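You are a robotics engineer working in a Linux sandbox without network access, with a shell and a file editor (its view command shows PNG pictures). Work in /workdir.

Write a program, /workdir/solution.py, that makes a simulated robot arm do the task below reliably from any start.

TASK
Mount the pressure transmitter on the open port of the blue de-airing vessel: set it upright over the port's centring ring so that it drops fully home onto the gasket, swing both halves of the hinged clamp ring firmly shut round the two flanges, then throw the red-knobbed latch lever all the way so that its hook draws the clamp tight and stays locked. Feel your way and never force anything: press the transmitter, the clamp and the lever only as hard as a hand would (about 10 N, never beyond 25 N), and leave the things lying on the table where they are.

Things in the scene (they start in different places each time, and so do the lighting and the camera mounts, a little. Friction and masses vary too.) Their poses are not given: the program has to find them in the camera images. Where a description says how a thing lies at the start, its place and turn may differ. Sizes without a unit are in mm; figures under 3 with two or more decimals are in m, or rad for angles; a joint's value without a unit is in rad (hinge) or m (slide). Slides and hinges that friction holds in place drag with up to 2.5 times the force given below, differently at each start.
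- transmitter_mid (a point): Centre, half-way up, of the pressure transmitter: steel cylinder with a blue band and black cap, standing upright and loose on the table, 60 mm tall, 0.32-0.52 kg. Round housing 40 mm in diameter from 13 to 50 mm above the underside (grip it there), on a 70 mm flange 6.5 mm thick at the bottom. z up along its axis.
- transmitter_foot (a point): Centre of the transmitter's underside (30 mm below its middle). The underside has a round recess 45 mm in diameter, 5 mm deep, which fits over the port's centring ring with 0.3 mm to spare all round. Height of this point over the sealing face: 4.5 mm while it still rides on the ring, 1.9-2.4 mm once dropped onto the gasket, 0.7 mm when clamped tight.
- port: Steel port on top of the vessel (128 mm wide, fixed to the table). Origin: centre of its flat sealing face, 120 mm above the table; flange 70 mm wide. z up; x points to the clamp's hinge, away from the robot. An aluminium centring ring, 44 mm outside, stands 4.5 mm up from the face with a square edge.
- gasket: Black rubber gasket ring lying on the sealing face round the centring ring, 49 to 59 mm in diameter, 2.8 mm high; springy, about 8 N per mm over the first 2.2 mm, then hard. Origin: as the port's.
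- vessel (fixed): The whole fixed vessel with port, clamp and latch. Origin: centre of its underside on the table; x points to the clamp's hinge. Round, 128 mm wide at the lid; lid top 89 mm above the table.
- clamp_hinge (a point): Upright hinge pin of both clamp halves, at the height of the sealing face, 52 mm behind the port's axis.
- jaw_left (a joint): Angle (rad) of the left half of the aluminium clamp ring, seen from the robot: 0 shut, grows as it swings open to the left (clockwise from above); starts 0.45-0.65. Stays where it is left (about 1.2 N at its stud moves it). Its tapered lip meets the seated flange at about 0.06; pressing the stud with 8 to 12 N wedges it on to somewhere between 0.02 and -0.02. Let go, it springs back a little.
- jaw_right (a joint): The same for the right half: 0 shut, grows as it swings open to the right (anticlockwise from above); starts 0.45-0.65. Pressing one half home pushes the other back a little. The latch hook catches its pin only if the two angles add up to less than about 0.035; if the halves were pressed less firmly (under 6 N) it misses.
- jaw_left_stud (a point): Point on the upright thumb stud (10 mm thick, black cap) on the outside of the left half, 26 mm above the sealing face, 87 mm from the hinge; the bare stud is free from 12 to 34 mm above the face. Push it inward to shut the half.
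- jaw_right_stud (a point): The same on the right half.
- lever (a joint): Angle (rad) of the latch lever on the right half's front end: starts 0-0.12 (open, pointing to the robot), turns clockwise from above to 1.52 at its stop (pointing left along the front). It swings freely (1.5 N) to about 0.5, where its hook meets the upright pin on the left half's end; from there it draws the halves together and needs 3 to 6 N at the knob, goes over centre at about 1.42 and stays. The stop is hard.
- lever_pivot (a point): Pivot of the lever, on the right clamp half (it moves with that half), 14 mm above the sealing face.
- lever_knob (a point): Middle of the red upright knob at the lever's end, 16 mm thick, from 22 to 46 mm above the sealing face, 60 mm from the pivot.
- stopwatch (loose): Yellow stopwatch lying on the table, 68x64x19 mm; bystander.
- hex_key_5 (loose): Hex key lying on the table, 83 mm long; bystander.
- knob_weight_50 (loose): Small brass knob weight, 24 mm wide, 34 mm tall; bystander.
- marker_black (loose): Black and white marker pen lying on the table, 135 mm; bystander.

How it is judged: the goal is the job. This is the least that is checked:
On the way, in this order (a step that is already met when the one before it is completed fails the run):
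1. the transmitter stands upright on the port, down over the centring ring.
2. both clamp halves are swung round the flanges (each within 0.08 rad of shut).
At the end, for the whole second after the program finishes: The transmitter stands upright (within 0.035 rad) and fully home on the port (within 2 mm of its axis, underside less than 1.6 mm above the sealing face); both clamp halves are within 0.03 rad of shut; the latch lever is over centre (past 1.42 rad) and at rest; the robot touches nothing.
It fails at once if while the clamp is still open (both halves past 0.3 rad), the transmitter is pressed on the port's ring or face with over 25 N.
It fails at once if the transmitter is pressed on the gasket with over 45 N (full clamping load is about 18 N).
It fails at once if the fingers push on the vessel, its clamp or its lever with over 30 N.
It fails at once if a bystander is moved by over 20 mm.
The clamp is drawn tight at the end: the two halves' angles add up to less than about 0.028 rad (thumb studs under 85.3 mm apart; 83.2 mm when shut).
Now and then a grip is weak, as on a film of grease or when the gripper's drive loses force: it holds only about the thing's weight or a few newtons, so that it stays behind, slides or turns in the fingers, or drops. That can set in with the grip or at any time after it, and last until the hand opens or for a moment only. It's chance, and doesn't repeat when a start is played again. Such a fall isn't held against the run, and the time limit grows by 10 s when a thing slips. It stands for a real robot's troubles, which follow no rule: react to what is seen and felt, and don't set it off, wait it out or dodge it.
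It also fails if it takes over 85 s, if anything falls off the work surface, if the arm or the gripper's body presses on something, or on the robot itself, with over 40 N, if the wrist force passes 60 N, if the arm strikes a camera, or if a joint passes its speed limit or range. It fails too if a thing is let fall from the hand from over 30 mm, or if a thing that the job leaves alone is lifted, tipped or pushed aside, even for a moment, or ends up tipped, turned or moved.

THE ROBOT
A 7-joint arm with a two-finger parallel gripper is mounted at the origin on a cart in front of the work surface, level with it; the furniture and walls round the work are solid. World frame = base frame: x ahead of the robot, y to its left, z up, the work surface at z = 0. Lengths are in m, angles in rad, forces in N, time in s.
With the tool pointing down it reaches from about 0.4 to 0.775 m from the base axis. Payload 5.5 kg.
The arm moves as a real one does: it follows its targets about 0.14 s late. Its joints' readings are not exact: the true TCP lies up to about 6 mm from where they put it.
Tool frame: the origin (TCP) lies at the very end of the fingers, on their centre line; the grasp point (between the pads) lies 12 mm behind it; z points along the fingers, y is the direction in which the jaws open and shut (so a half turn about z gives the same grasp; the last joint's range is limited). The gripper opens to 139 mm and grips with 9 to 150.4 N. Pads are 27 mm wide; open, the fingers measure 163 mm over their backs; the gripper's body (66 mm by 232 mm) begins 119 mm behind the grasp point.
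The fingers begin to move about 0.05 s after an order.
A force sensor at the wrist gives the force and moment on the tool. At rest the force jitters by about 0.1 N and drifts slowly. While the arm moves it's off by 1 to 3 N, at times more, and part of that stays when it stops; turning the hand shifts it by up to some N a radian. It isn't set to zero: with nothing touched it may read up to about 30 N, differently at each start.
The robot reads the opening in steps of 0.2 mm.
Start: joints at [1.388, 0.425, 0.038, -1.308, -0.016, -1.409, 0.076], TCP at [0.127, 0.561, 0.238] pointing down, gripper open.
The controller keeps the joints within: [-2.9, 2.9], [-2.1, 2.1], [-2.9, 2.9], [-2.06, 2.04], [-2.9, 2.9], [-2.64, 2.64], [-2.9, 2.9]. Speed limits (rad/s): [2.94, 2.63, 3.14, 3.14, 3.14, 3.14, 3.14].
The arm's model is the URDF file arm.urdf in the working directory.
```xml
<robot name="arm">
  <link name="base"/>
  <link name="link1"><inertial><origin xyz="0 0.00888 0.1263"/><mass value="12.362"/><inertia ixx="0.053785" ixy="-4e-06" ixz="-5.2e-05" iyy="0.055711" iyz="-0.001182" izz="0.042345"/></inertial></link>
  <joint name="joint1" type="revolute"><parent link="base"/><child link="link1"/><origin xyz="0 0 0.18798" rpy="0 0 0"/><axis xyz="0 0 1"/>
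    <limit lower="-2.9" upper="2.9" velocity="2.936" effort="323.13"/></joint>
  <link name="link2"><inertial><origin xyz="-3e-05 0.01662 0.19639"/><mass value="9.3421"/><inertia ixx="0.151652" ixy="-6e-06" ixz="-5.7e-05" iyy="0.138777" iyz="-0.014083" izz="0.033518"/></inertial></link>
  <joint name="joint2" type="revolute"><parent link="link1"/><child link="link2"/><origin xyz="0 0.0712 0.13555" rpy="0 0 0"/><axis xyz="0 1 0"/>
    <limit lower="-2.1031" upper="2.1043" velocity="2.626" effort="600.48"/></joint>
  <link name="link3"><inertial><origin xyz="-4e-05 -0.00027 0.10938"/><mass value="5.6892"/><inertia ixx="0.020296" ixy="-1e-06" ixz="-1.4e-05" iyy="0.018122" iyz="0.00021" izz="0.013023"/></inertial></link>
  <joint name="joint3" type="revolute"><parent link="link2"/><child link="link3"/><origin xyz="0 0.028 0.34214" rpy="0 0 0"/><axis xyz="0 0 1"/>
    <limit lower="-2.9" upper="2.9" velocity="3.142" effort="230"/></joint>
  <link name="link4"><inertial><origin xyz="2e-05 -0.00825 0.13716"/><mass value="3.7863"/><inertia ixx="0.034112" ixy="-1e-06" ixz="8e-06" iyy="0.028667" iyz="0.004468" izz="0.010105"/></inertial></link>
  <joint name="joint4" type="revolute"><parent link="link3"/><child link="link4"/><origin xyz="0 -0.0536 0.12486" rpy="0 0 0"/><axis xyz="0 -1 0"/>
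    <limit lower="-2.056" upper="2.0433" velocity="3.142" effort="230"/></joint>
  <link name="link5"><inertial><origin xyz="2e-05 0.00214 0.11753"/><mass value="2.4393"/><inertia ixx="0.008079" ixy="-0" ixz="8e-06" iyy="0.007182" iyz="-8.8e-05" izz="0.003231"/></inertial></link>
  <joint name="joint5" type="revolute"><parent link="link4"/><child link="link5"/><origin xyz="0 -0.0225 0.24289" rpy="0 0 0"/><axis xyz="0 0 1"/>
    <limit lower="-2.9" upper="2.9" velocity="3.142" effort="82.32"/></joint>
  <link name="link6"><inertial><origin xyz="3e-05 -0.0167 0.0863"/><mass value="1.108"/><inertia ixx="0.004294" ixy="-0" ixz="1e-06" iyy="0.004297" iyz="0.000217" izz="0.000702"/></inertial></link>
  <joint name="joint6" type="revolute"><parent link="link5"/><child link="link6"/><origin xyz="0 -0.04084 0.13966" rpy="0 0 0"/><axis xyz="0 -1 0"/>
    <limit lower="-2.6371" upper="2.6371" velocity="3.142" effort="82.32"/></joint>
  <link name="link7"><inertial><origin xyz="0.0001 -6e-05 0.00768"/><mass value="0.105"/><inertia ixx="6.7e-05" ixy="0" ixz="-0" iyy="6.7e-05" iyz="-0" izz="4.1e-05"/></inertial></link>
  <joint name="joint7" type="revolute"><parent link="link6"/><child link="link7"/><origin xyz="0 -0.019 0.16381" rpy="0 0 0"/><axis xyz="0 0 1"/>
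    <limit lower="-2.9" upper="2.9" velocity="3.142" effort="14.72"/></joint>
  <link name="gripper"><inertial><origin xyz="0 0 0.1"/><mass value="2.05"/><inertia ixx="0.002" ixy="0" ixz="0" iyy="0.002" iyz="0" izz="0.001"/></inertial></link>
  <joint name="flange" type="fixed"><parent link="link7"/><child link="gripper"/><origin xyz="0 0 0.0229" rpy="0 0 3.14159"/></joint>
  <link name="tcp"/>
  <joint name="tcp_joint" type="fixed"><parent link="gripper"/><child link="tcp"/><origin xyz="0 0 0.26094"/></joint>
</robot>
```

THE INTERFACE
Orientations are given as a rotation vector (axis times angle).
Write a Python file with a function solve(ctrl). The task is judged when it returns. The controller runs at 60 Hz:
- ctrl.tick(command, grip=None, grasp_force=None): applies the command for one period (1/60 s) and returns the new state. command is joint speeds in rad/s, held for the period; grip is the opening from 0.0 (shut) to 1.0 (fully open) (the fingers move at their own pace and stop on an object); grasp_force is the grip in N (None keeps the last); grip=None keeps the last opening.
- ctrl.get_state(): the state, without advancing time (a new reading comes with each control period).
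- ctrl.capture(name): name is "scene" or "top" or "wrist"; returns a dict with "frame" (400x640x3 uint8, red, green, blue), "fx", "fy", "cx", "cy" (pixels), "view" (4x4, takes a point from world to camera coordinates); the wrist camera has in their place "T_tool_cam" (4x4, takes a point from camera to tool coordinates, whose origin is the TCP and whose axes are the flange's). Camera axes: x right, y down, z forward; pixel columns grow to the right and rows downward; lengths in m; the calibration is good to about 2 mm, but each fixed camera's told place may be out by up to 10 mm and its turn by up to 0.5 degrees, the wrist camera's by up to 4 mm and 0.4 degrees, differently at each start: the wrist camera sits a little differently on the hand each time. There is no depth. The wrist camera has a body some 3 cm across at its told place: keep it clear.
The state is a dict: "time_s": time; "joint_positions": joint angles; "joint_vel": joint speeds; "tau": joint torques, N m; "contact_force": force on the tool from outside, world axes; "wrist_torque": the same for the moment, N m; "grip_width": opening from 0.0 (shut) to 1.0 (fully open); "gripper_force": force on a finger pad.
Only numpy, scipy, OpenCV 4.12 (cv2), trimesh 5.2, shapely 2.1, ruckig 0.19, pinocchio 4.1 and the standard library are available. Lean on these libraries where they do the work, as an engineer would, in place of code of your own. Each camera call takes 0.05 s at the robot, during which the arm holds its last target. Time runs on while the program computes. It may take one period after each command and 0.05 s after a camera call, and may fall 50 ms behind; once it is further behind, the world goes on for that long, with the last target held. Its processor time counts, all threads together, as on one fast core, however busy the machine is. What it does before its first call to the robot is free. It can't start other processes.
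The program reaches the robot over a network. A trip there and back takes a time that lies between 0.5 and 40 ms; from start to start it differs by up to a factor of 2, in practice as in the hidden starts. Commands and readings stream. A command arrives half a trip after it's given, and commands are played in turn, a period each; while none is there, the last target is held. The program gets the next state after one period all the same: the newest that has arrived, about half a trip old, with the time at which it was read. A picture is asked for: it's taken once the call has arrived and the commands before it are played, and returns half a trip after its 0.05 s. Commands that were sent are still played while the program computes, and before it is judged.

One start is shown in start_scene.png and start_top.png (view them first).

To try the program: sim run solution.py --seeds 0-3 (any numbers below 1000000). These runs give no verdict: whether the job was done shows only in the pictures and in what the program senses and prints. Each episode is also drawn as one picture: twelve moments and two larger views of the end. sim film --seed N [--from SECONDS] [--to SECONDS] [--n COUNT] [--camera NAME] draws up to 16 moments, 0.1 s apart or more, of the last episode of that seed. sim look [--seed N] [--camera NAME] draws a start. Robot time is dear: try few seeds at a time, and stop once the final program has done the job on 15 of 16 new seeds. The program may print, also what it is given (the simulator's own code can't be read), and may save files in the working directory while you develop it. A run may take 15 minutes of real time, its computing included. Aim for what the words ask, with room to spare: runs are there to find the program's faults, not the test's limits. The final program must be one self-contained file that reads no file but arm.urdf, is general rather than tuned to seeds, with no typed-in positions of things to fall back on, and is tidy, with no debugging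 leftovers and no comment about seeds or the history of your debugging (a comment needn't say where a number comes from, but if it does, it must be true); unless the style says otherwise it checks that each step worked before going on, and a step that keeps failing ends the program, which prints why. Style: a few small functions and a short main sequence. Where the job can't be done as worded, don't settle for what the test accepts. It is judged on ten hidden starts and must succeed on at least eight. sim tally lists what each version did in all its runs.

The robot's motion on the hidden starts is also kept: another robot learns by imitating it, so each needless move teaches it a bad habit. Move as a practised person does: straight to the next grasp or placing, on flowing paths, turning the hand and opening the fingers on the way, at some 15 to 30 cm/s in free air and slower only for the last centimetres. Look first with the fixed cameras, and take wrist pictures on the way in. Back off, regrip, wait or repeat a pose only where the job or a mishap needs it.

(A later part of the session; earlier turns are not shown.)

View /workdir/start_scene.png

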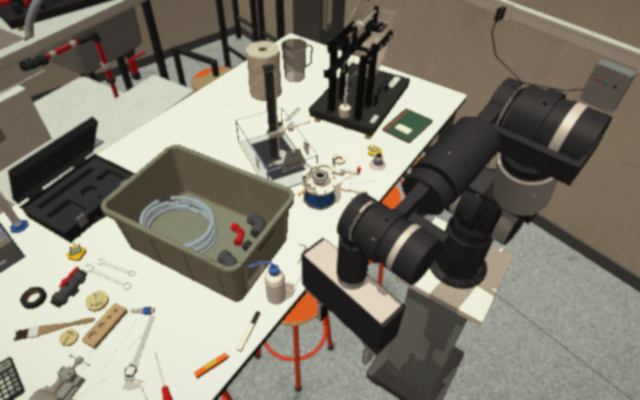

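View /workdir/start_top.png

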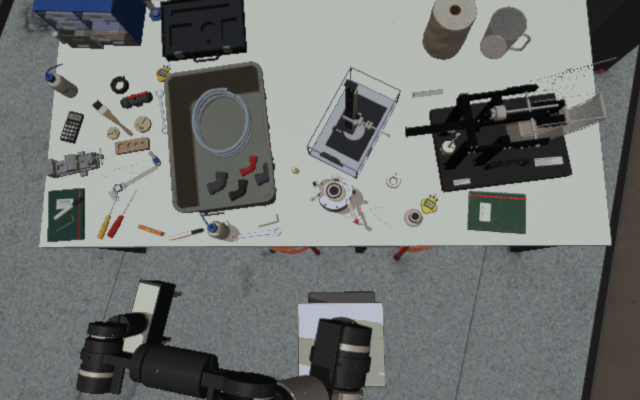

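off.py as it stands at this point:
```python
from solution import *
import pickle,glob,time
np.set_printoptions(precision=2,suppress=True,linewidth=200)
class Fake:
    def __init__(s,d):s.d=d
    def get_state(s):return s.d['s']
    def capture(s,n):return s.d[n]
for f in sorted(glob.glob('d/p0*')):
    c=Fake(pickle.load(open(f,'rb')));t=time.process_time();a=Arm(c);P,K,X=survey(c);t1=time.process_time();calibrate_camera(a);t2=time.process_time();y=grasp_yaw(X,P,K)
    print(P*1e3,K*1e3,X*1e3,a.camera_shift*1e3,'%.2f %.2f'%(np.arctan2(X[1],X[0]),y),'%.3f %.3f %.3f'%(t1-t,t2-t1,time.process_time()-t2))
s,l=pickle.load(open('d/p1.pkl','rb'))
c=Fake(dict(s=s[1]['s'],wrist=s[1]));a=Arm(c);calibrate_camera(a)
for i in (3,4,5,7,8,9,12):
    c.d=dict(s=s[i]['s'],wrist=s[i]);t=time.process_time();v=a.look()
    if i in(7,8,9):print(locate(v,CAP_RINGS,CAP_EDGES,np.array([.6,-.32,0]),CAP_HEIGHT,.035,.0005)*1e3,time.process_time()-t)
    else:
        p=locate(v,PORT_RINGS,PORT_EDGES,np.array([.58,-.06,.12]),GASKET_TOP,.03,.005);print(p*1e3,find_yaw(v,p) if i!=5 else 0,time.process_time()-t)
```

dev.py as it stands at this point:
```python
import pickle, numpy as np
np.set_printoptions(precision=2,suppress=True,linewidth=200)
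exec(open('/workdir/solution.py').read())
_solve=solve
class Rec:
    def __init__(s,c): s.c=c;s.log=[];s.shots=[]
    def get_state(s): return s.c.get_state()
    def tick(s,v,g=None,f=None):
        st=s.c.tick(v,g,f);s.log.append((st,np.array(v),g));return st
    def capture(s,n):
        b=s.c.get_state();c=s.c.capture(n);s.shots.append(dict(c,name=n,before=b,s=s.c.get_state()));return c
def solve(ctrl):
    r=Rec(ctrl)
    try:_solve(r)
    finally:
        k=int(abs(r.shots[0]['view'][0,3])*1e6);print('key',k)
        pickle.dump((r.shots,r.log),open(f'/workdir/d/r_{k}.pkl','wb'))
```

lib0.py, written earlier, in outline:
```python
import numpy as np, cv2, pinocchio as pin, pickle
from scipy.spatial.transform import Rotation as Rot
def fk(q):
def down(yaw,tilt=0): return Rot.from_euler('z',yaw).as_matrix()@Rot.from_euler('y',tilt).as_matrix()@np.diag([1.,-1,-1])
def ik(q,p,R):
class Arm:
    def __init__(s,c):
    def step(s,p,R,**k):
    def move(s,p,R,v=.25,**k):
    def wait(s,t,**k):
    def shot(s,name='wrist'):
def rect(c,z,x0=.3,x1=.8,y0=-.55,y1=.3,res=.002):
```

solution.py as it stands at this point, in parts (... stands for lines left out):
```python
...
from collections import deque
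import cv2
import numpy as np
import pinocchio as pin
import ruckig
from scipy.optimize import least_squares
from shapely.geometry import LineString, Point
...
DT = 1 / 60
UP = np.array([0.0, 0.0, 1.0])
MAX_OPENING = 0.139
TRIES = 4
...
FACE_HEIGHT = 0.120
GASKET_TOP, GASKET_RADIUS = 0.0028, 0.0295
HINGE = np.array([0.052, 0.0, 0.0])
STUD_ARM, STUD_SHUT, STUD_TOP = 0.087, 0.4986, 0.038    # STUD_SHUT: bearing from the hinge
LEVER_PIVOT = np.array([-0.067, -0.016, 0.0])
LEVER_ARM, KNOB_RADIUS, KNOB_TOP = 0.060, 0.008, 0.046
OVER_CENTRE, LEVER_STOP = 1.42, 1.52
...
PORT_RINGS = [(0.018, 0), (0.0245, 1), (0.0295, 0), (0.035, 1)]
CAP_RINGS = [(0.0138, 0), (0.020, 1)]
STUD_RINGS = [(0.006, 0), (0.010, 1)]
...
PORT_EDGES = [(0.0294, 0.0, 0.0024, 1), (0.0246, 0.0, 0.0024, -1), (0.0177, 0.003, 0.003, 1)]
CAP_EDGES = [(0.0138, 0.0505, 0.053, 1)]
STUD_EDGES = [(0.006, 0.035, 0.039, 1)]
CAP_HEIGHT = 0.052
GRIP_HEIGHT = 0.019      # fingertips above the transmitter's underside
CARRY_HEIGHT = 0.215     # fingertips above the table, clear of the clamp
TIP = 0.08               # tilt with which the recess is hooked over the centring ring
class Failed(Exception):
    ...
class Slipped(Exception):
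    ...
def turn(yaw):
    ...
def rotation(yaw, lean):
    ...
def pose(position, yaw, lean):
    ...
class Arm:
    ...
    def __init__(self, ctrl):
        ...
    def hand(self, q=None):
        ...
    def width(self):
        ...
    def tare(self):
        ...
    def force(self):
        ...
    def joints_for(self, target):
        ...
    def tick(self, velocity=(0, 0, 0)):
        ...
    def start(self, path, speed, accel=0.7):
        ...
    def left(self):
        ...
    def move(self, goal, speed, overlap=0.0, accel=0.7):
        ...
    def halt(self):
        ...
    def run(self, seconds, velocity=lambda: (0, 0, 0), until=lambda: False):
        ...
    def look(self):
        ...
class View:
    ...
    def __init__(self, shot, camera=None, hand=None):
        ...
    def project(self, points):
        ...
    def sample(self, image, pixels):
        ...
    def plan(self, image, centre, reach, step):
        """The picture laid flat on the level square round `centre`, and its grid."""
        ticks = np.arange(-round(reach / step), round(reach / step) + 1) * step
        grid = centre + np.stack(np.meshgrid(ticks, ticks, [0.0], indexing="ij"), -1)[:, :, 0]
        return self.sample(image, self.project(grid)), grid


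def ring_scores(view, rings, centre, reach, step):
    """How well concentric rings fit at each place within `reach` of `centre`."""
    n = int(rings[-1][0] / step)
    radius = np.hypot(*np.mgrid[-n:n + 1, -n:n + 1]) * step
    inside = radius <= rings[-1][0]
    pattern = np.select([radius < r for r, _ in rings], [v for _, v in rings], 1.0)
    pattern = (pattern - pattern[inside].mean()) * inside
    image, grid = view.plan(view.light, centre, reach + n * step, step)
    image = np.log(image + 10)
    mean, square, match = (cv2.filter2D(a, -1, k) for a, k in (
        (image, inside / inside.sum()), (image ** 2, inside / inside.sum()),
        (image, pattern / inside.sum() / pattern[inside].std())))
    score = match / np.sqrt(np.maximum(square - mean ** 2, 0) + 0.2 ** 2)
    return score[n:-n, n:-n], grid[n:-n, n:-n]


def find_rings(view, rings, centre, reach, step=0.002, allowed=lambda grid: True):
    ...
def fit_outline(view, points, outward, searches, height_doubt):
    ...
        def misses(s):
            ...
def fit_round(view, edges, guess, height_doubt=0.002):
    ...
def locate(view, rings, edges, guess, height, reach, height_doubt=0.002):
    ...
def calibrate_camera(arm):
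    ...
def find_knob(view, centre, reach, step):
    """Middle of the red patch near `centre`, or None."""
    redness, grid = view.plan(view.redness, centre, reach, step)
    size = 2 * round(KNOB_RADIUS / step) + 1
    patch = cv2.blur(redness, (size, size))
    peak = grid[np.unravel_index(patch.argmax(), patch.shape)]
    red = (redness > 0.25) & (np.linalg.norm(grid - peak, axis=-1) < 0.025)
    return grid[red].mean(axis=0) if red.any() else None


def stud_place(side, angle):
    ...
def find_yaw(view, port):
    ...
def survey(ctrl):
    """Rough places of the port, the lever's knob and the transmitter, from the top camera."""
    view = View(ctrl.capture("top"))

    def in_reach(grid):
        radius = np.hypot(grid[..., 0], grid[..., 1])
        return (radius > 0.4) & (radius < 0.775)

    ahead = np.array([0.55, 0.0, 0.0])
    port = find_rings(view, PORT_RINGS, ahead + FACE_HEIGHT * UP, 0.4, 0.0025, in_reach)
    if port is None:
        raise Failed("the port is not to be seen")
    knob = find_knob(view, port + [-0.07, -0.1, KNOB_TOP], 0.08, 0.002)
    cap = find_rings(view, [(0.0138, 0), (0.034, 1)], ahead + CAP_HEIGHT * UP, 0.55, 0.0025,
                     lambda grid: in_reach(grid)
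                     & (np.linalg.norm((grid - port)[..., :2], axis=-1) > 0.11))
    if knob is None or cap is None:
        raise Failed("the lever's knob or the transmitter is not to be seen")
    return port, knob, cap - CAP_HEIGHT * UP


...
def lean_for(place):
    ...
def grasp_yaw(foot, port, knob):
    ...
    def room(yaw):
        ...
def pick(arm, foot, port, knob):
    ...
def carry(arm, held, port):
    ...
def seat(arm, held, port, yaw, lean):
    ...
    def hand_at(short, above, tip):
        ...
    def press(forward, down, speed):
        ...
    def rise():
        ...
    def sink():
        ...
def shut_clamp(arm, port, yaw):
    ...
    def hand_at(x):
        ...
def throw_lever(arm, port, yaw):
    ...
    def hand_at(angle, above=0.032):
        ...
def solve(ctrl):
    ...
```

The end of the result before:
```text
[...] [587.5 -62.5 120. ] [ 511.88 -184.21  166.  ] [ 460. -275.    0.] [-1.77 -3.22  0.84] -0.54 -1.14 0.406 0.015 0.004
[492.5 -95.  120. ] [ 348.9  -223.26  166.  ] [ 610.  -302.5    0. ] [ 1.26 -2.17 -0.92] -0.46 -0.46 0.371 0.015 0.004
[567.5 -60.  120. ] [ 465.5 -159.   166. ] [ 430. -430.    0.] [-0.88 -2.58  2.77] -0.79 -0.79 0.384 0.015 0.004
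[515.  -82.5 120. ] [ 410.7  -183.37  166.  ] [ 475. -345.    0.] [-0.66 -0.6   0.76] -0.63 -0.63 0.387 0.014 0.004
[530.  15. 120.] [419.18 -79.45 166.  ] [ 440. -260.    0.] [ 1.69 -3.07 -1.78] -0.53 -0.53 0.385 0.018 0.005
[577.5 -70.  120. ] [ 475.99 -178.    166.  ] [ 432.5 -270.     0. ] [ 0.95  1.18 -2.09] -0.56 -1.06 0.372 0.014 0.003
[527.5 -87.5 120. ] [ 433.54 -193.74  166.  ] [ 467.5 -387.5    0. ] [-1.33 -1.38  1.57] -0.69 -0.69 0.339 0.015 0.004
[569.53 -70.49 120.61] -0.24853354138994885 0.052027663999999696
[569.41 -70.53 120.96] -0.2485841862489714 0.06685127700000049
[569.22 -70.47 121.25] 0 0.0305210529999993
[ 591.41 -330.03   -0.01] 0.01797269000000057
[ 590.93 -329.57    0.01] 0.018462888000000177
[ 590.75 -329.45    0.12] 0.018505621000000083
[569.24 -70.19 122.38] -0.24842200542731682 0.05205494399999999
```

```bash
cd /workdir; python - <<'E'
s=open('solution.py').read()
s=s.replace('''    patch = cv2.blur(redness, (size, size))
''','''    patch = cv2.blur(redness, (size, size)) - 3 * cv2.blur(redness.clip(0), (4 * size, 4 * size))
''')
s=s.replace('''    pattern = (pattern - pattern[inside].mean()) * inside
''','''    pattern = (pattern - pattern[inside].mean()) * inside
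''')
s=s.replace('''        grid = centre + np.stack(np.meshgrid(ticks, ticks, [0.0], indexing="ij"), -1)[:, :, 0]
        return self.sample(image, self.project(grid)), grid''','''        grid = centre + np.stack(np.meshgrid(ticks, ticks, [0.0], indexing="ij"), -1)[:, :, 0]
        return self.sample(image, self.project(grid)), grid''')
s=s.replace("0.4, 0.0025, in_reach","0.3, 0.003, in_reach").replace("0.55, 0.0025,","0.54, 0.003,")
open('solution.py','w').write(s)
E
python off.py | head -12; sim run dev.py --seeds 0
```

```text
[529.  -9. 120.] [ 455.92 -134.28  166.  ] [ 448. -357.    0.] [-0.43 -0.32  0.48] -0.67 -0.67 0.279 0.026 0.006
[502. -24. 120.] [ 409.15 -139.36  166.  ] [ 415. -375.    0.] [-4.3  -2.37 -1.75] -0.73 -0.73 0.272 0.025 0.006
[568. -27. 120.] [ 455.46 -115.75  166.  ] [ 502. -321.    0.] [-1.97 -1.59 -3.01] -0.57 -0.57 0.259 0.026 0.006
[574. -66. 120.] [ 464.56 -167.4   166.  ] [ 595. -327.    0.] [ 0.98 -2.34  0.99] -0.50 -0.50 0.264 0.024 0.006
[559. 117. 120.] [483.84  -0.95 166.  ] [ 454. -240.    0.] [0.38 1.16 0.52] -0.49 -0.49 0.256 0.023 0.006
[589. -60. 120.] [ 511.88 -183.86  166.  ] [ 460. -276.    0.] [-1.77 -3.22  0.84] -0.54 -1.14 0.264 0.025 0.006
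[493. -96. 120.] [ 383.74 -193.35  166.  ] [ 610. -303.    0.] [ 1.26 -2.17 -0.92] -0.46 -0.46 0.259 0.024 0.006
[568. -60. 120.] [ 465.9  -159.13  166.  ] [ 430. -429.    0.] [-0.88 -2.58  2.77] -0.78 -0.78 0.256 0.023 0.006
[514. -84. 120.] [ 410.43 -183.43  166.  ] [ 475. -345.    0.] [-0.66 -0.6   0.76] -0.63 -0.63 0.257 0.024 0.006
[529.  15. 120.] [418.96 -79.64 166.  ] [ 439. -261.    0.] [ 1.69 -3.07 -1.78] -0.54 -0.54 0.265 0.025 0.006
[577. -69. 120.] [ 476.07 -178.16  166.  ] [ 433. -270.    0.] [ 0.95  1.18 -2.09] -0.56 -1.06 0.263 0.024 0.006
[526. -87. 120.] [ 433.33 -193.67  166.  ] [ 469. -387.    0.] [-1.33 -1.38  1.57] -0.69 -0.69 0.262 0.026 0.006
seed 0: ran (25.92 s, 0.23 s of it while the program computed)
  peaks (forces smoothed over 0.04 s; joint_speed as a share of its limit): {'wrist_N': 23.53, 'joint_speed': 0.27}
  printed:
    held [-4.01 -0.26 18.88] [-4.28 -0.51 17.7 ] port [569.24 -70.28 121.9 ]
    yaw -0.2485839027879227
    touch 11.1583 0.5778760414450902
    caught 11.4917 True [-2.2   0.12  2.23]
    level 13.125 [-0.62  0.23  0.61] [-1.45 -0.6   7.3 ]
    draw 14.2417
    pinch 15.425
    shut 17.5417 0.0908320403749099
    swing 18.975
    creep 21.7083
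    stop 22.9583 True [-69.33  44.83  30.92]
    key 111025
seed 0 drawn, picture: /workdir/pics/film_15_0.png
1 run
```

View /workdir/pics/film_15_0.png

```bash
cd /workdir; cat > tr.py <<'E'
import sys
from lib0 import *
np.set_printoptions(precision=2,suppress=True,linewidth=200,floatmode='fixed')
k,t0,t1,n=sys.argv[1],float(sys.argv[2]),float(sys.argv[3]),int(sys.argv[4]);yaw=float(sys.argv[5]) if len(sys.argv)>5 else 0
s,l=pickle.load(open(f'd/r_{k}.pkl','rb'));A=Rot.from_euler('z',yaw).as_matrix()
q=l[0][0]['joint_positions'].copy();f0=None
for i,(st,v,g) in enumerate(l):
    q=q+v*DT
    if t0<=st['time_s']<=t1:
        if f0 is None:f0=st['contact_force'];p0=fk(st['joint_positions'])[:3,3]
        if i%n==0:
            T=fk(st['joint_positions']);print('%.2f'%st['time_s'],(T[:3,3]-p0)@A*1e3,(fk(q)[:3,3]-T[:3,3])@A*1e3,'F',(st['contact_force']-f0)@A,'yaw %.2f w %.1f/%.1f gf %.1f'%(np.arctan2(T[1,0],T[0,0])-yaw,st['grip_width']*139,g*139,st['gripper_force']))
E
python tr.py 111025 10.2 24 5 -0.2486
```

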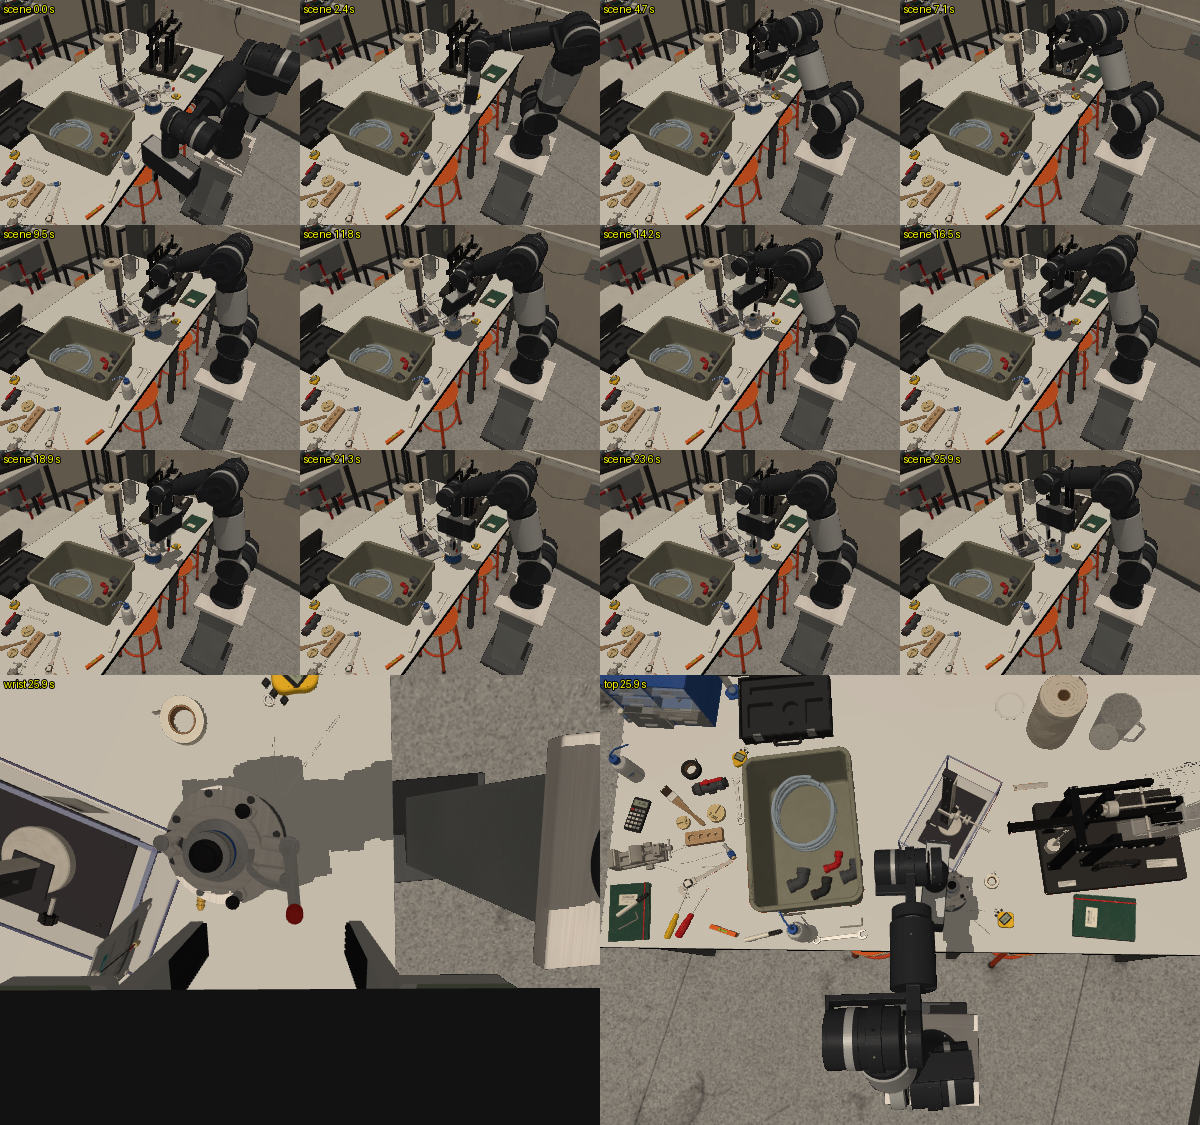

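```text
10.21 [0.00 0.00 0.00] [-0.54  0.24 -1.64] F [0.00 0.00 0.00] yaw -0.00 w 39.2/0.0 gf 60.0
10.29 [-0.16  0.10 -0.56] [-0.47  0.15 -1.49] F [ 0.31 -0.28  0.15] yaw -0.00 w 39.2/0.0 gf 60.0
10.38 [-0.35  0.18 -1.16] [-0.33  0.05 -1.31] F [ 0.26 -0.18 -0.00] yaw -0.00 w 39.2/0.0 gf 60.0
10.46 [-0.48  0.24 -1.66] [-0.21 -0.03 -1.23] F [ 0.25  0.12 -0.21] yaw 0.00 w 39.2/0.0 gf 60.0
10.54 [-0.52  0.20 -2.12] [-0.16 -0.02 -1.18] F [ 0.35  0.06 -0.00] yaw 0.00 w 39.2/0.0 gf 60.0
10.62 [-0.52  0.21 -2.55] [-0.13 -0.05 -1.17] F [0.34 0.00 0.08] yaw 0.00 w 39.2/0.0 gf 60.0
10.71 [-0.53  0.21 -2.98] [-0.10 -0.08 -1.16] F [ 0.35 -0.06  0.20] yaw 0.00 w 39.2/0.0 gf 60.0
10.79 [-0.54  0.23 -3.44] [-0.06 -0.13 -1.11] F [-0.05 -0.26  0.15] yaw 0.00 w 39.2/0.0 gf 60.0
10.88 [-0.53  0.24 -3.87] [-0.06 -0.17 -1.10] F [0.08 0.01 0.16] yaw 0.00 w 39.2/0.0 gf 60.0
10.96 [-0.50  0.26 -4.28] [-0.06 -0.23 -1.11] F [ 0.34  0.21 -0.14] yaw 0.00 w 39.2/0.0 gf 60.0
11.04 [-0.51  0.27 -4.71] [-0.04 -0.27 -1.09] F [ 0.30  0.05 -0.06] yaw 0.00 w 39.2/0.0 gf 60.0
11.12 [-0.42  0.27 -5.07] [-0.12 -0.32 -1.15] F [-0.18 -0.18  1.22] yaw 0.00 w 39.2/0.0 gf 60.0
11.21 [-0.32  0.28 -5.38] [-0.02 -0.36 -1.01] F [-0.84  0.03  2.99] yaw 0.00 w 39.2/0.0 gf 60.0
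11.29 [-0.25  0.27 -5.61] [ 0.24 -0.37 -0.70] F [-2.00 -0.41  5.90] yaw 0.00 w 39.2/0.0 gf 60.0
11.38 [-0.22  0.23 -5.80] [ 0.54 -0.36 -0.30] F [-2.69 -0.01  9.73] yaw 0.00 w 39.2/0.0 gf 60.0
11.46 [-0.14  0.21 -5.90] [ 0.79 -0.27  0.12] F [-4.08  2.70 10.14] yaw 0.00 w 39.2/0.0 gf 60.0
11.54 [ 0.11  0.23 -5.86] [ 0.49 -0.08  0.36] F [-6.81  1.96  9.65] yaw 0.00 w 39.2/0.0 gf 60.0
11.62 [ 0.12  0.23 -5.83] [0.25 0.10 0.54] F [-6.08  2.38  7.93] yaw 0.00 w 39.2/0.0 gf 60.0
11.71 [ 0.14  0.21 -5.62] [0.10 0.30 0.39] F [-3.54  1.54  4.54] yaw 0.00 w 39.2/0.0 gf 60.0
11.79 [ 0.13  0.22 -5.22] [ 0.28  0.35 -0.19] F [-1.22 -0.31  0.94] yaw 0.00 w 39.2/0.0 gf 60.0
11.88 [ 0.39  0.35 -4.86] [ 0.35  0.19 -0.89] F [-0.05 -0.12 -0.49] yaw 0.00 w 39.2/0.0 gf 60.0
11.96 [ 0.76  0.18 -4.97] [ 0.39  0.36 -1.16] F [ 0.81  0.23 -0.43] yaw -0.00 w 39.2/0.0 gf 60.0
12.04 [ 1.14 -0.01 -5.48] [ 0.42  0.56 -1.03] F [-1.82  0.75  3.98] yaw -0.00 w 39.2/0.0 gf 60.0
12.12 [ 1.53 -0.00 -5.86] [ 0.18  0.62 -0.74] F [-4.15  0.62 10.40] yaw -0.00 w 39.2/0.0 gf 60.0
12.21 [ 2.02  0.21 -6.13] [-0.09  0.50 -0.57] F [-1.97  0.74  7.23] yaw -0.00 w 39.2/0.0 gf 60.0
12.29 [ 2.38  0.34 -6.26] [-0.12  0.45 -0.62] F [0.03 0.70 3.50] yaw -0.00 w 39.2/0.0 gf 60.0
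12.38 [ 2.53  0.35 -6.36] [ 0.13  0.48 -0.75] F [0.20 0.20 3.01] yaw -0.00 w 39.2/0.0 gf 60.0
12.46 [ 2.73  0.37 -6.55] [ 0.30  0.47 -0.76] F [-0.02 -0.26  2.89] yaw -0.00 w 39.2/0.0 gf 60.0
12.54 [ 2.95  0.36 -6.92] [ 0.38  0.45 -0.48] F [-0.05 -0.36  3.75] yaw -0.00 w 39.2/0.0 gf 60.0
12.62 [ 3.05  0.32 -7.34] [ 0.48  0.46 -0.04] F [-2.10 -0.48  6.19] yaw -0.00 w 39.2/0.0 gf 60.0
12.71 [ 3.08  0.34 -7.53] [0.38 0.40 0.20] F [-3.33 -0.80  7.06] yaw -0.00 w 39.2/0.0 gf 60.0
12.79 [ 3.08  0.35 -7.36] [ 0.12  0.31 -0.07] F [-3.13 -0.91  5.25] yaw -0.00 w 39.2/0.0 gf 60.0
12.88 [ 3.07  0.34 -7.35] [-0.11  0.22 -0.26] F [-2.73 -1.31  4.95] yaw -0.00 w 39.2/0.0 gf 60.0
12.96 [ 3.06  0.33 -7.35] [-0.34  0.10 -0.43] F [-2.53 -1.62  5.05] yaw -0.00 w 39.2/0.0 gf 60.0
13.04 [ 3.06  0.36 -7.36] [-0.56 -0.07 -0.59] F [-2.06 -1.65  5.45] yaw 0.00 w 39.2/0.0 gf 60.0
13.12 [ 3.00  0.34 -7.52] [-0.62 -0.15 -0.56] F [-1.09 -0.93  7.60] yaw 0.00 w 39.2/0.0 gf 60.0
13.21 [ 2.97  0.39 -7.65] [-0.60 -0.20 -0.43] F [1.16 0.30 3.10] yaw 0.00 w 40.3/85.0 gf 0.0
13.29 [ 2.55  0.54 -7.93] [-0.15 -0.35 -0.15] F [0.26 0.03 2.42] yaw 0.00 w 57.5/85.0 gf 0.0
13.38 [ 2.42  0.55 -7.97] [ 1.06 -0.35 -0.04] F [ 0.17 -0.03  2.50] yaw 0.00 w 78.1/85.0 gf 0.0
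13.46 [ 2.86  0.54 -7.64] [ 5.07 -0.30 -0.11] F [-0.68  0.29  2.41] yaw 0.00 w 83.7/85.0 gf 0.0
13.54 [ 5.21  0.61 -5.73] [10.97 -0.30 -1.53] F [-1.84  0.75  2.20] yaw 0.00 w 84.8/85.0 gf 0.0
13.62 [11.24  0.89 -3.85] [14.81 -0.50 -2.83] F [-1.51 -0.27  2.05] yaw 0.00 w 85.0/85.0 gf 0.0
13.71 [19.72  0.98 -3.34] [16.15 -0.51 -2.76] F [-0.85 -0.12  2.48] yaw 0.00 w 85.0/85.0 gf 0.0
13.79 [29.08  0.80 -3.95] [14.83 -0.26 -1.68] F [-0.17 -1.22  3.41] yaw 0.00 w 85.0/85.0 gf 0.0
13.88 [38.03  0.53 -5.01] [ 9.99  0.06 -0.37] F [0.26 0.40 2.45] yaw -0.00 w 85.0/85.0 gf 0.0
13.96 [44.64  0.18 -6.56] [4.31 0.42 1.24] F [ 0.34 -0.44  3.09] yaw -0.00 w 85.0/139.0 gf 0.0
14.04 [47.62 -0.05 -7.69] [1.35 0.64 2.37] F [1.18 0.44 1.59] yaw -0.00 w 88.3/139.0 gf 0.0
14.12 [48.30  0.04 -6.85] [0.66 0.55 1.52] F [0.00 0.33 2.38] yaw -0.00 w 107.6/139.0 gf 0.0
14.21 [48.72  0.26 -5.44] [0.25 0.33 0.12] F [0.34 0.20 2.45] yaw -0.00 w 130.0/139.0 gf 0.0
14.29 [48.98  0.35 -4.53] [-0.10  0.24 -0.79] F [0.08 0.22 2.47] yaw -0.00 w 137.5/139.0 gf 0.0
14.38 [49.07  0.39 -4.30] [-1.76  0.20 -1.02] F [ 0.15 -0.04  2.21] yaw -0.00 w 138.8/139.0 gf 0.0
14.46 [48.80  0.32 -4.30] [-5.67  0.27 -1.02] F [1.22 0.08 2.46] yaw -0.00 w 139.0/139.0 gf 0.0
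14.54 [45.79  0.08 -5.06] [-7.66  0.51 -0.26] F [ 0.73 -0.34  2.02] yaw 0.00 w 139.0/139.0 gf 0.0
14.62 [41.48  0.35 -5.44] [-8.35  0.24  0.11] F [ 0.53 -0.47  1.72] yaw -0.00 w 139.0/139.0 gf 0.0
14.71 [37.39  1.10 -4.84] [-9.25 -0.50 -0.48] F [3.98 1.66 0.36] yaw 0.00 w 139.0/139.0 gf 1.5
14.79 [32.97  1.90 -4.20] [-9.83 -1.31 -1.12] F [5.17 2.72 0.20] yaw 0.00 w 139.0/139.0 gf 3.4
14.88 [28.74  2.08 -3.83] [-10.61  -1.48  -1.50] F [7.79 2.23 0.88] yaw 0.00 w 139.0/139.0 gf 3.5
14.96 [23.94  2.16 -3.72] [-10.81  -1.57  -1.60] F [6.50 0.76 2.76] yaw 0.00 w 139.0/139.0 gf 3.1
15.04 [18.78  2.18 -3.79] [-10.65  -1.59  -1.53] F [5.59 2.11 2.44] yaw 0.00 w 139.0/139.0 gf 2.5
15.12 [12.94  1.80 -4.04] [-9.81 -1.21 -1.28] F [2.12 0.45 2.58] yaw 0.00 w 139.0/139.0 gf 1.2
15.21 [ 7.06  1.32 -4.46] [-8.90 -0.72 -0.86] F [0.84 0.51 2.64] yaw 0.00 w 139.0/139.0 gf 0.5
15.29 [ 1.97  1.10 -4.73] [-7.72 -0.51 -0.59] F [1.15 1.26 1.89] yaw 0.00 w 139.0/139.0 gf 0.5
15.38 [-2.52  0.94 -4.69] [-4.47 -0.35 -0.63] F [1.08 0.49 2.05] yaw 0.00 w 139.0/139.0 gf 0.5
15.46 [-5.37  0.91 -4.33] [-1.69 -0.31 -0.99] F [0.48 1.38 2.18] yaw 0.00 w 139.0/137.7 gf 0.5
15.54 [-6.34  0.96 -4.22] [-1.66 -0.36 -1.10] F [-0.30  2.06  3.10] yaw 0.00 w 138.1/134.3 gf 1.3
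15.62 [-7.39  0.74 -4.80] [-2.27 -0.15 -0.53] F [-1.23  1.74  8.11] yaw 0.00 w 135.3/131.0 gf 3.8
15.71 [-8.75  0.45 -5.39] [-2.58  0.14  0.07] F [-1.19  1.42  7.98] yaw 0.00 w 132.1/127.7 gf 3.6
15.79 [-10.37   0.40  -5.56] [-2.63  0.19  0.23] F [-1.78  1.49  6.77] yaw 0.00 w 128.6/124.3 gf 3.5
15.88 [-12.03   0.41  -5.51] [-2.62  0.19  0.19] F [-1.86  1.08  4.68] yaw 0.00 w 125.3/121.0 gf 3.2
15.96 [-13.64   0.41  -5.47] [-2.69  0.18  0.14] F [-1.10  1.16  1.85] yaw 0.00 w 122.0/117.7 gf 2.7
16.04 [-15.16   0.46  -5.40] [-2.83  0.13  0.08] F [ 0.40  0.35 -0.52] yaw 0.00 w 118.7/114.3 gf 2.2
16.12 [-16.66   0.42  -5.32] [-3.00  0.18  0.00] F [ 0.76  0.28 -0.94] yaw 0.00 w 115.3/111.0 gf 1.8
16.21 [-18.10   0.32  -5.14] [-3.22  0.28 -0.18] F [ 1.39 -0.62 -0.50] yaw -0.00 w 112.0/107.7 gf 1.6
16.29 [-19.56   0.30  -4.94] [-3.23  0.30 -0.38] F [ 1.85 -0.95  0.67] yaw -0.00 w 108.7/104.3 gf 1.3
16.38 [-21.05   0.31  -4.79] [-1.98  0.28 -0.53] F [ 1.32 -1.32  0.97] yaw -0.00 w 105.2/101.0 gf 1.3
16.46 [-22.27   0.34  -4.66] [-0.92  0.11 -0.66] F [ 1.73 -1.79 -0.98] yaw -0.00 w 102.1/99.3 gf 2.5
16.54 [-22.86   0.28  -4.74] [-0.48  0.03 -0.59] F [-0.72 -0.77  3.05] yaw 0.00 w 100.0/97.7 gf 4.9
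16.62 [-23.30   0.16  -4.89] [-0.42  0.08 -0.43] F [-6.23 -0.11 10.80] yaw 0.00 w 98.3/96.0 gf 7.8
16.71 [-23.70   0.08  -4.93] [-0.43  0.13 -0.39] F [-8.50  0.56 13.85] yaw 0.00 w 96.7/94.3 gf 9.4
16.79 [-24.22   0.06  -4.91] [-0.34  0.19 -0.41] F [-8.10  0.66 12.92] yaw 0.00 w 95.0/92.7 gf 10.4
16.88 [-24.72   0.06  -4.89] [-0.26  0.22 -0.44] F [-5.40  0.09 11.24] yaw 0.00 w 93.6/91.0 gf 11.0
16.96 [-25.02   0.08  -4.84] [-0.37  0.15 -0.48] F [-3.13 -1.01  8.72] yaw 0.00 w 92.7/89.3 gf 11.0
17.04 [-25.15   0.09  -4.83] [-0.65  0.03 -0.49] F [-1.79 -1.11  7.94] yaw 0.00 w 92.3/87.7 gf 11.0
17.12 [-25.28   0.08  -4.80] [-0.89 -0.07 -0.52] F [-0.36 -0.70  6.55] yaw 0.00 w 91.9/86.0 gf 11.0
17.21 [-25.41   0.06  -4.79] [-1.02 -0.11 -0.53] F [ 1.05 -0.38  5.21] yaw 0.00 w 91.6/84.3 gf 11.0
17.29 [-25.53   0.06  -4.77] [-1.05 -0.17 -0.55] F [ 2.40 -0.25  4.11] yaw 0.00 w 91.2/82.7 gf 11.0
17.38 [-25.63   0.04  -4.76] [-0.97 -0.18 -0.56] F [3.88 0.03 3.12] yaw 0.00 w 90.8/81.0 gf 11.0
17.46 [-25.67   0.03  -4.76] [-0.84 -0.19 -0.56] F [5.03 0.20 2.50] yaw 0.00 w 90.8/80.0 gf 11.0
17.54 [-25.68   0.03  -4.76] [-0.67 -0.20 -0.56] F [5.32 0.12 2.77] yaw 0.00 w 90.8/80.0 gf 11.0
17.62 [-25.81   0.01  -4.81] [-0.54 -0.19 -0.51] F [-0.18  0.01  1.77] yaw 0.00 w 92.1/104.0 gf 0.0
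17.71 [-26.24  -0.08  -5.02] [-0.11 -0.10 -0.30] F [ 0.04 -0.26  1.93] yaw -0.00 w 101.6/104.0 gf 0.0
17.79 [-26.38  -0.11  -5.04] [-0.64 -0.05 -0.08] F [ 0.32 -0.12  2.09] yaw -0.00 w 103.6/104.0 gf 0.0
17.88 [-27.01  -0.25  -5.10] [-3.45  0.17  1.04] F [0.88 0.39 1.77] yaw -0.00 w 104.0/104.0 gf 0.0
17.96 [-29.36  -0.46  -4.76] [-8.24  0.53  2.90] F [0.18 0.53 2.40] yaw 0.00 w 104.0/104.0 gf 0.0
18.04 [-33.79  -0.08  -3.04] [-12.69   0.34   3.92] F [0.82 0.23 2.06] yaw 0.00 w 104.0/104.0 gf 0.0
18.12 [-40.44   0.14  -0.33] [-14.32   0.29   3.76] F [0.40 0.03 1.55] yaw 0.00 w 104.0/104.0 gf 0.0
18.21 [-48.16   0.16   2.43] [-11.99   0.39   2.66] F [-0.53 -0.76  1.60] yaw -0.00 w 104.0/104.0 gf 0.0
18.29 [-54.90   0.14   4.63] [-7.41  0.38  1.01] F [ 0.76 -0.10  2.43] yaw -0.00 w 102.9/50.0 gf 0.0
18.38 [-59.18   0.08   5.73] [-6.05 -0.01 -0.05] F [0.55 0.19 2.99] yaw -0.00 w 85.9/50.0 gf 0.0
18.46 [-61.95   0.02   5.58] [-10.15  -1.05   0.09] F [ 1.30 -0.04  2.67] yaw -0.00 w 62.7/50.0 gf 0.0
18.54 [-67.42  -0.86   4.46] [-14.08  -1.69   1.22] F [0.72 0.48 2.56] yaw -0.00 w 52.2/50.0 gf 0.0
18.62 [-75.71  -2.43   4.08] [-15.66  -1.71   1.60] F [-0.21  0.96  0.45] yaw -0.00 w 50.3/50.0 gf 0.0
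18.71 [-84.49  -3.40   5.12] [-16.76  -2.33   0.55] F [0.67 0.28 1.91] yaw -0.00 w 50.0/50.0 gf 0.0
18.79 [-93.81  -4.20   6.29] [-17.16  -3.09  -0.62] F [0.65 0.42 2.84] yaw -0.00 w 50.0/50.0 gf 0.0
18.88 [-103.41   -5.35    6.76] [-15.54  -3.23  -1.09] F [0.17 1.00 1.69] yaw 0.00 w 50.0/50.0 gf 0.0
18.96 [-112.41   -6.90    6.95] [-10.67  -2.35  -1.27] F [-0.15  0.40  1.75] yaw 0.00 w 50.0/50.0 gf 0.0
19.04 [-118.85   -8.16    7.26] [-5.17 -1.21 -1.59] F [-0.83 -0.61  1.97] yaw 0.00 w 50.0/28.0 gf 0.0
19.12 [-121.93   -8.90    7.34] [-2.07 -0.17 -1.66] F [ 0.90 -3.31  2.21] yaw -0.00 w 36.5/28.0 gf 1.6
19.21 [-122.63   -9.66    6.94] [-1.27  1.49 -1.27] F [ 1.32 -3.12  3.78] yaw -0.00 w 29.5/28.0 gf 1.6
19.29 [-122.92   -9.33    6.71] [-0.77  2.75 -1.03] F [ 1.54 -3.27  3.69] yaw -0.01 w 28.3/28.0 gf 1.6
19.38 [-123.20   -8.35    6.36] [-0.11  4.02 -0.68] F [ 1.36 -3.84  3.12] yaw -0.03 w 28.1/28.0 gf 1.5
19.46 [-123.62   -6.79    5.81] [ 0.94  5.39 -0.13] F [ 1.07 -3.51  3.68] yaw -0.06 w 28.1/28.0 gf 1.6
19.54 [-123.31   -4.51    5.60] [1.54 6.52 0.07] F [-0.25 -4.05  5.00] yaw -0.10 w 28.1/28.0 gf 1.7
19.62 [-122.63   -1.67    5.54] [2.06 7.22 0.14] F [-1.79 -3.59  4.97] yaw -0.15 w 28.1/28.0 gf 1.8
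19.71 [-121.79    1.65    5.52] [2.62 7.38 0.16] F [-2.09 -4.70  4.78] yaw -0.21 w 28.1/28.0 gf 1.9
19.79 [-120.63    5.22    5.48] [3.10 7.20 0.20] F [-2.66 -4.43  4.43] yaw -0.27 w 28.1/28.0 gf 1.9
19.88 [-119.27    8.74    5.44] [3.57 6.95 0.24] F [-3.22 -5.30  3.85] yaw -0.33 w 28.1/28.0 gf 1.9
19.96 [-117.69   12.14    5.40] [4.02 6.71 0.28] F [-2.89 -4.75  5.64] yaw -0.39 w 28.1/28.0 gf 1.9
20.04 [-115.87   15.46    5.40] [4.43 6.41 0.28] F [-3.52 -4.79  4.62] yaw -0.45 w 28.1/28.0 gf 1.9
20.12 [-113.86   18.64    5.37] [4.84 6.11 0.31] F [-3.09 -5.03  5.00] yaw -0.51 w 28.1/28.0 gf 1.9
20.21 [-111.67   21.69    5.34] [5.23 5.78 0.33] F [-4.46 -4.75  5.33] yaw -0.58 w 28.1/28.0 gf 1.9
20.29 [-109.29   24.62    5.31] [5.60 5.41 0.36] F [-3.91 -4.39  5.03] yaw -0.64 w 28.1/28.0 gf 1.9
20.38 [-106.73   27.36    5.29] [5.94 5.04 0.38] F [-3.78 -4.54  4.65] yaw -0.70 w 28.1/28.0 gf 1.9
20.46 [-104.00   29.96    5.28] [6.26 4.64 0.40] F [-5.10 -4.13  4.60] yaw -0.76 w 28.1/28.0 gf 1.9
20.54 [-101.11   32.41    5.25] [6.55 4.19 0.42] F [-4.97 -4.01  5.18] yaw -0.83 w 28.1/28.0 gf 1.9
20.62 [-98.08  34.62   5.25] [6.81 3.78 0.43] F [-4.58 -4.56  3.68] yaw -0.89 w 28.1/28.0 gf 1.9
20.71 [-94.91  36.66   5.23] [7.04 3.33 0.45] F [-5.09 -4.08  3.63] yaw -0.95 w 28.1/28.0 gf 1.9
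20.79 [-91.61  38.50   5.21] [7.23 2.87 0.47] F [-5.79 -4.55  4.75] yaw -1.01 w 28.1/28.0 gf 1.9
20.88 [-88.21  40.15   5.20] [7.40 2.37 0.47] F [-5.49 -3.96  4.75] yaw -1.07 w 28.1/28.0 gf 1.9
20.96 [-84.69  41.58   5.19] [7.47 1.86 0.48] F [-5.63 -3.88  5.07] yaw -1.14 w 28.1/28.0 gf 1.9
21.04 [-81.12  42.74   5.19] [7.19 1.34 0.49] F [-6.95 -3.93  4.72] yaw -1.20 w 28.1/28.0 gf 1.9
21.12 [-77.64  43.68   5.13] [6.39 0.78 0.54] F [-5.70 -3.07  5.17] yaw -1.26 w 28.1/28.0 gf 1.8
21.21 [-74.49  44.36   5.06] [5.25 0.31 0.61] F [-5.43 -4.64  5.83] yaw -1.31 w 28.1/28.0 gf 1.8
21.29 [-71.97  44.86   4.98] [ 4.05 -0.09  0.69] F [-6.04 -4.27  4.28] yaw -1.35 w 28.1/28.0 gf 1.7
21.38 [-71.40  44.77   4.75] [4.12 0.04 0.92] F [-12.67  -6.59   9.56] yaw -1.38 w 28.1/28.0 gf 5.0
21.46 [-71.16  44.65   4.64] [4.04 0.16 1.04] F [-16.04  -6.68  11.48] yaw -1.40 w 28.1/28.0 gf 6.7
21.54 [-71.07  44.65   4.61] [3.95 0.17 1.07] F [-17.38  -6.55  12.03] yaw -1.41 w 28.1/28.0 gf 7.3
21.62 [-70.99  44.75   4.65] [3.87 0.06 1.02] F [-17.20  -6.60  10.95] yaw -1.42 w 28.1/28.0 gf 7.4
21.71 [-70.95  44.75   4.69] [3.84 0.07 0.99] F [-17.36  -6.56  10.22] yaw -1.42 w 28.1/28.0 gf 7.4
21.79 [-70.94  44.79   4.69] [4.24 0.03 0.98] F [-17.61  -6.48  10.08] yaw -1.42 w 28.1/28.0 gf 7.5
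21.88 [-70.91  44.79   4.73] [4.63 0.02 0.95] F [-17.92  -6.80   9.31] yaw -1.42 w 28.1/28.0 gf 7.7
21.96 [-70.84  44.83   4.69] [ 4.97 -0.02  0.98] F [-19.21  -6.05  10.59] yaw -1.42 w 28.3/28.0 gf 8.3
22.04 [-70.78  44.89   4.62] [ 5.33 -0.07  1.06] F [-20.84  -5.79  12.37] yaw -1.42 w 28.3/28.0 gf 9.0
22.12 [-70.48  44.91   4.60] [ 5.44 -0.09  1.07] F [-20.73  -5.72  12.50] yaw -1.42 w 28.8/28.0 gf 9.0
22.21 [-70.05  44.96   4.61] [ 5.44 -0.15  1.07] F [-20.69  -5.36  12.09] yaw -1.42 w 29.7/28.0 gf 9.0
22.29 [-69.65  45.02   4.60] [ 5.44 -0.20  1.07] F [-20.96  -5.01  12.35] yaw -1.42 w 30.5/28.0 gf 9.0
22.38 [-69.24  45.04   4.61] [ 5.45 -0.23  1.07] F [-20.93  -4.42  12.60] yaw -1.42 w 31.4/28.0 gf 9.0
22.46 [-68.85  45.11   4.60] [ 5.48 -0.30  1.08] F [-21.01  -4.20  12.45] yaw -1.42 w 32.1/28.0 gf 9.0
22.54 [-68.44  45.17   4.60] [ 5.49 -0.35  1.08] F [-20.93  -4.13  12.36] yaw -1.42 w 33.0/28.0 gf 9.0
22.62 [-68.01  45.19   4.60] [ 5.48 -0.38  1.08] F [-21.11  -4.15  12.56] yaw -1.42 w 33.7/28.0 gf 9.0
22.71 [-67.61  45.28   4.60] [ 5.49 -0.46  1.08] F [-20.81  -3.63  12.43] yaw -1.42 w 34.7/28.0 gf 9.0
22.79 [-67.21  45.31   4.59] [ 5.51 -0.49  1.09] F [-20.94  -3.32  12.34] yaw -1.42 w 35.4/28.0 gf 9.0
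22.88 [-66.79  45.37   4.60] [ 5.51 -0.55  1.08] F [-21.13  -2.65  12.49] yaw -1.42 w 36.3/28.0 gf 9.0
22.96 [-66.39  45.44   4.60] [ 5.52 -0.62  1.08] F [-21.42  -2.69  12.45] yaw -1.42 w 37.0/28.0 gf 9.0
23.04 [-65.98  45.48   4.59] [ 4.71 -0.66  1.09] F [-21.12  -2.87  12.85] yaw -1.42 w 37.9/28.0 gf 9.0
23.12 [-65.84  45.51   4.53] [ 2.70 -0.69  1.14] F [-21.59  -2.79  13.93] yaw -1.42 w 38.3/28.0 gf 9.1
23.21 [-66.23  45.37   4.36] [ 1.53 -0.56  1.34] F [-20.97  -1.39  16.76] yaw -1.42 w 37.6/28.0 gf 8.9
23.29 [-68.13  44.85   3.95] [ 3.26 -0.04  2.84] F [-21.47  -1.51  16.77] yaw -1.42 w 33.7/28.0 gf 9.0
23.38 [-69.16  44.69   4.34] [4.29 0.12 6.91] F [-21.32  -4.69   6.97] yaw -1.42 w 31.6/28.0 gf 9.0
23.46 [-70.13  44.43   5.36] [ 5.26  0.38 14.89] F [-17.10  -5.75 -10.47] yaw -1.42 w 29.5/28.0 gf 6.8
23.54 [-70.58  44.32   9.94] [ 5.71  0.50 22.16] F [-14.61  -5.89  -9.78] yaw -1.42 w 28.5/28.0 gf 6.1
23.62 [-69.52  44.47  19.18] [ 4.65  0.35 25.43] F [-3.10 -3.41  1.70] yaw -1.42 w 28.1/28.0 gf 0.0
23.71 [-65.68  45.18  32.11] [ 0.81 -0.37 24.79] F [-3.03 -4.44  2.61] yaw -1.42 w 28.1/28.0 gf 0.0
23.79 [-65.23  45.34  44.95] [ 0.36 -0.52 22.29] F [-2.23 -2.90  2.49] yaw -1.42 w 28.1/100.0 gf 0.0
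23.88 [-64.99  45.41  56.75] [ 0.12 -0.59 16.67] F [-2.80 -3.95  2.73] yaw -1.42 w 42.0/100.0 gf 0.0
23.96 [-64.77  45.35  66.13] [-0.10 -0.53  9.36] F [-1.94 -3.70  2.57] yaw -1.42 w 64.6/100.0 gf 0.0
```

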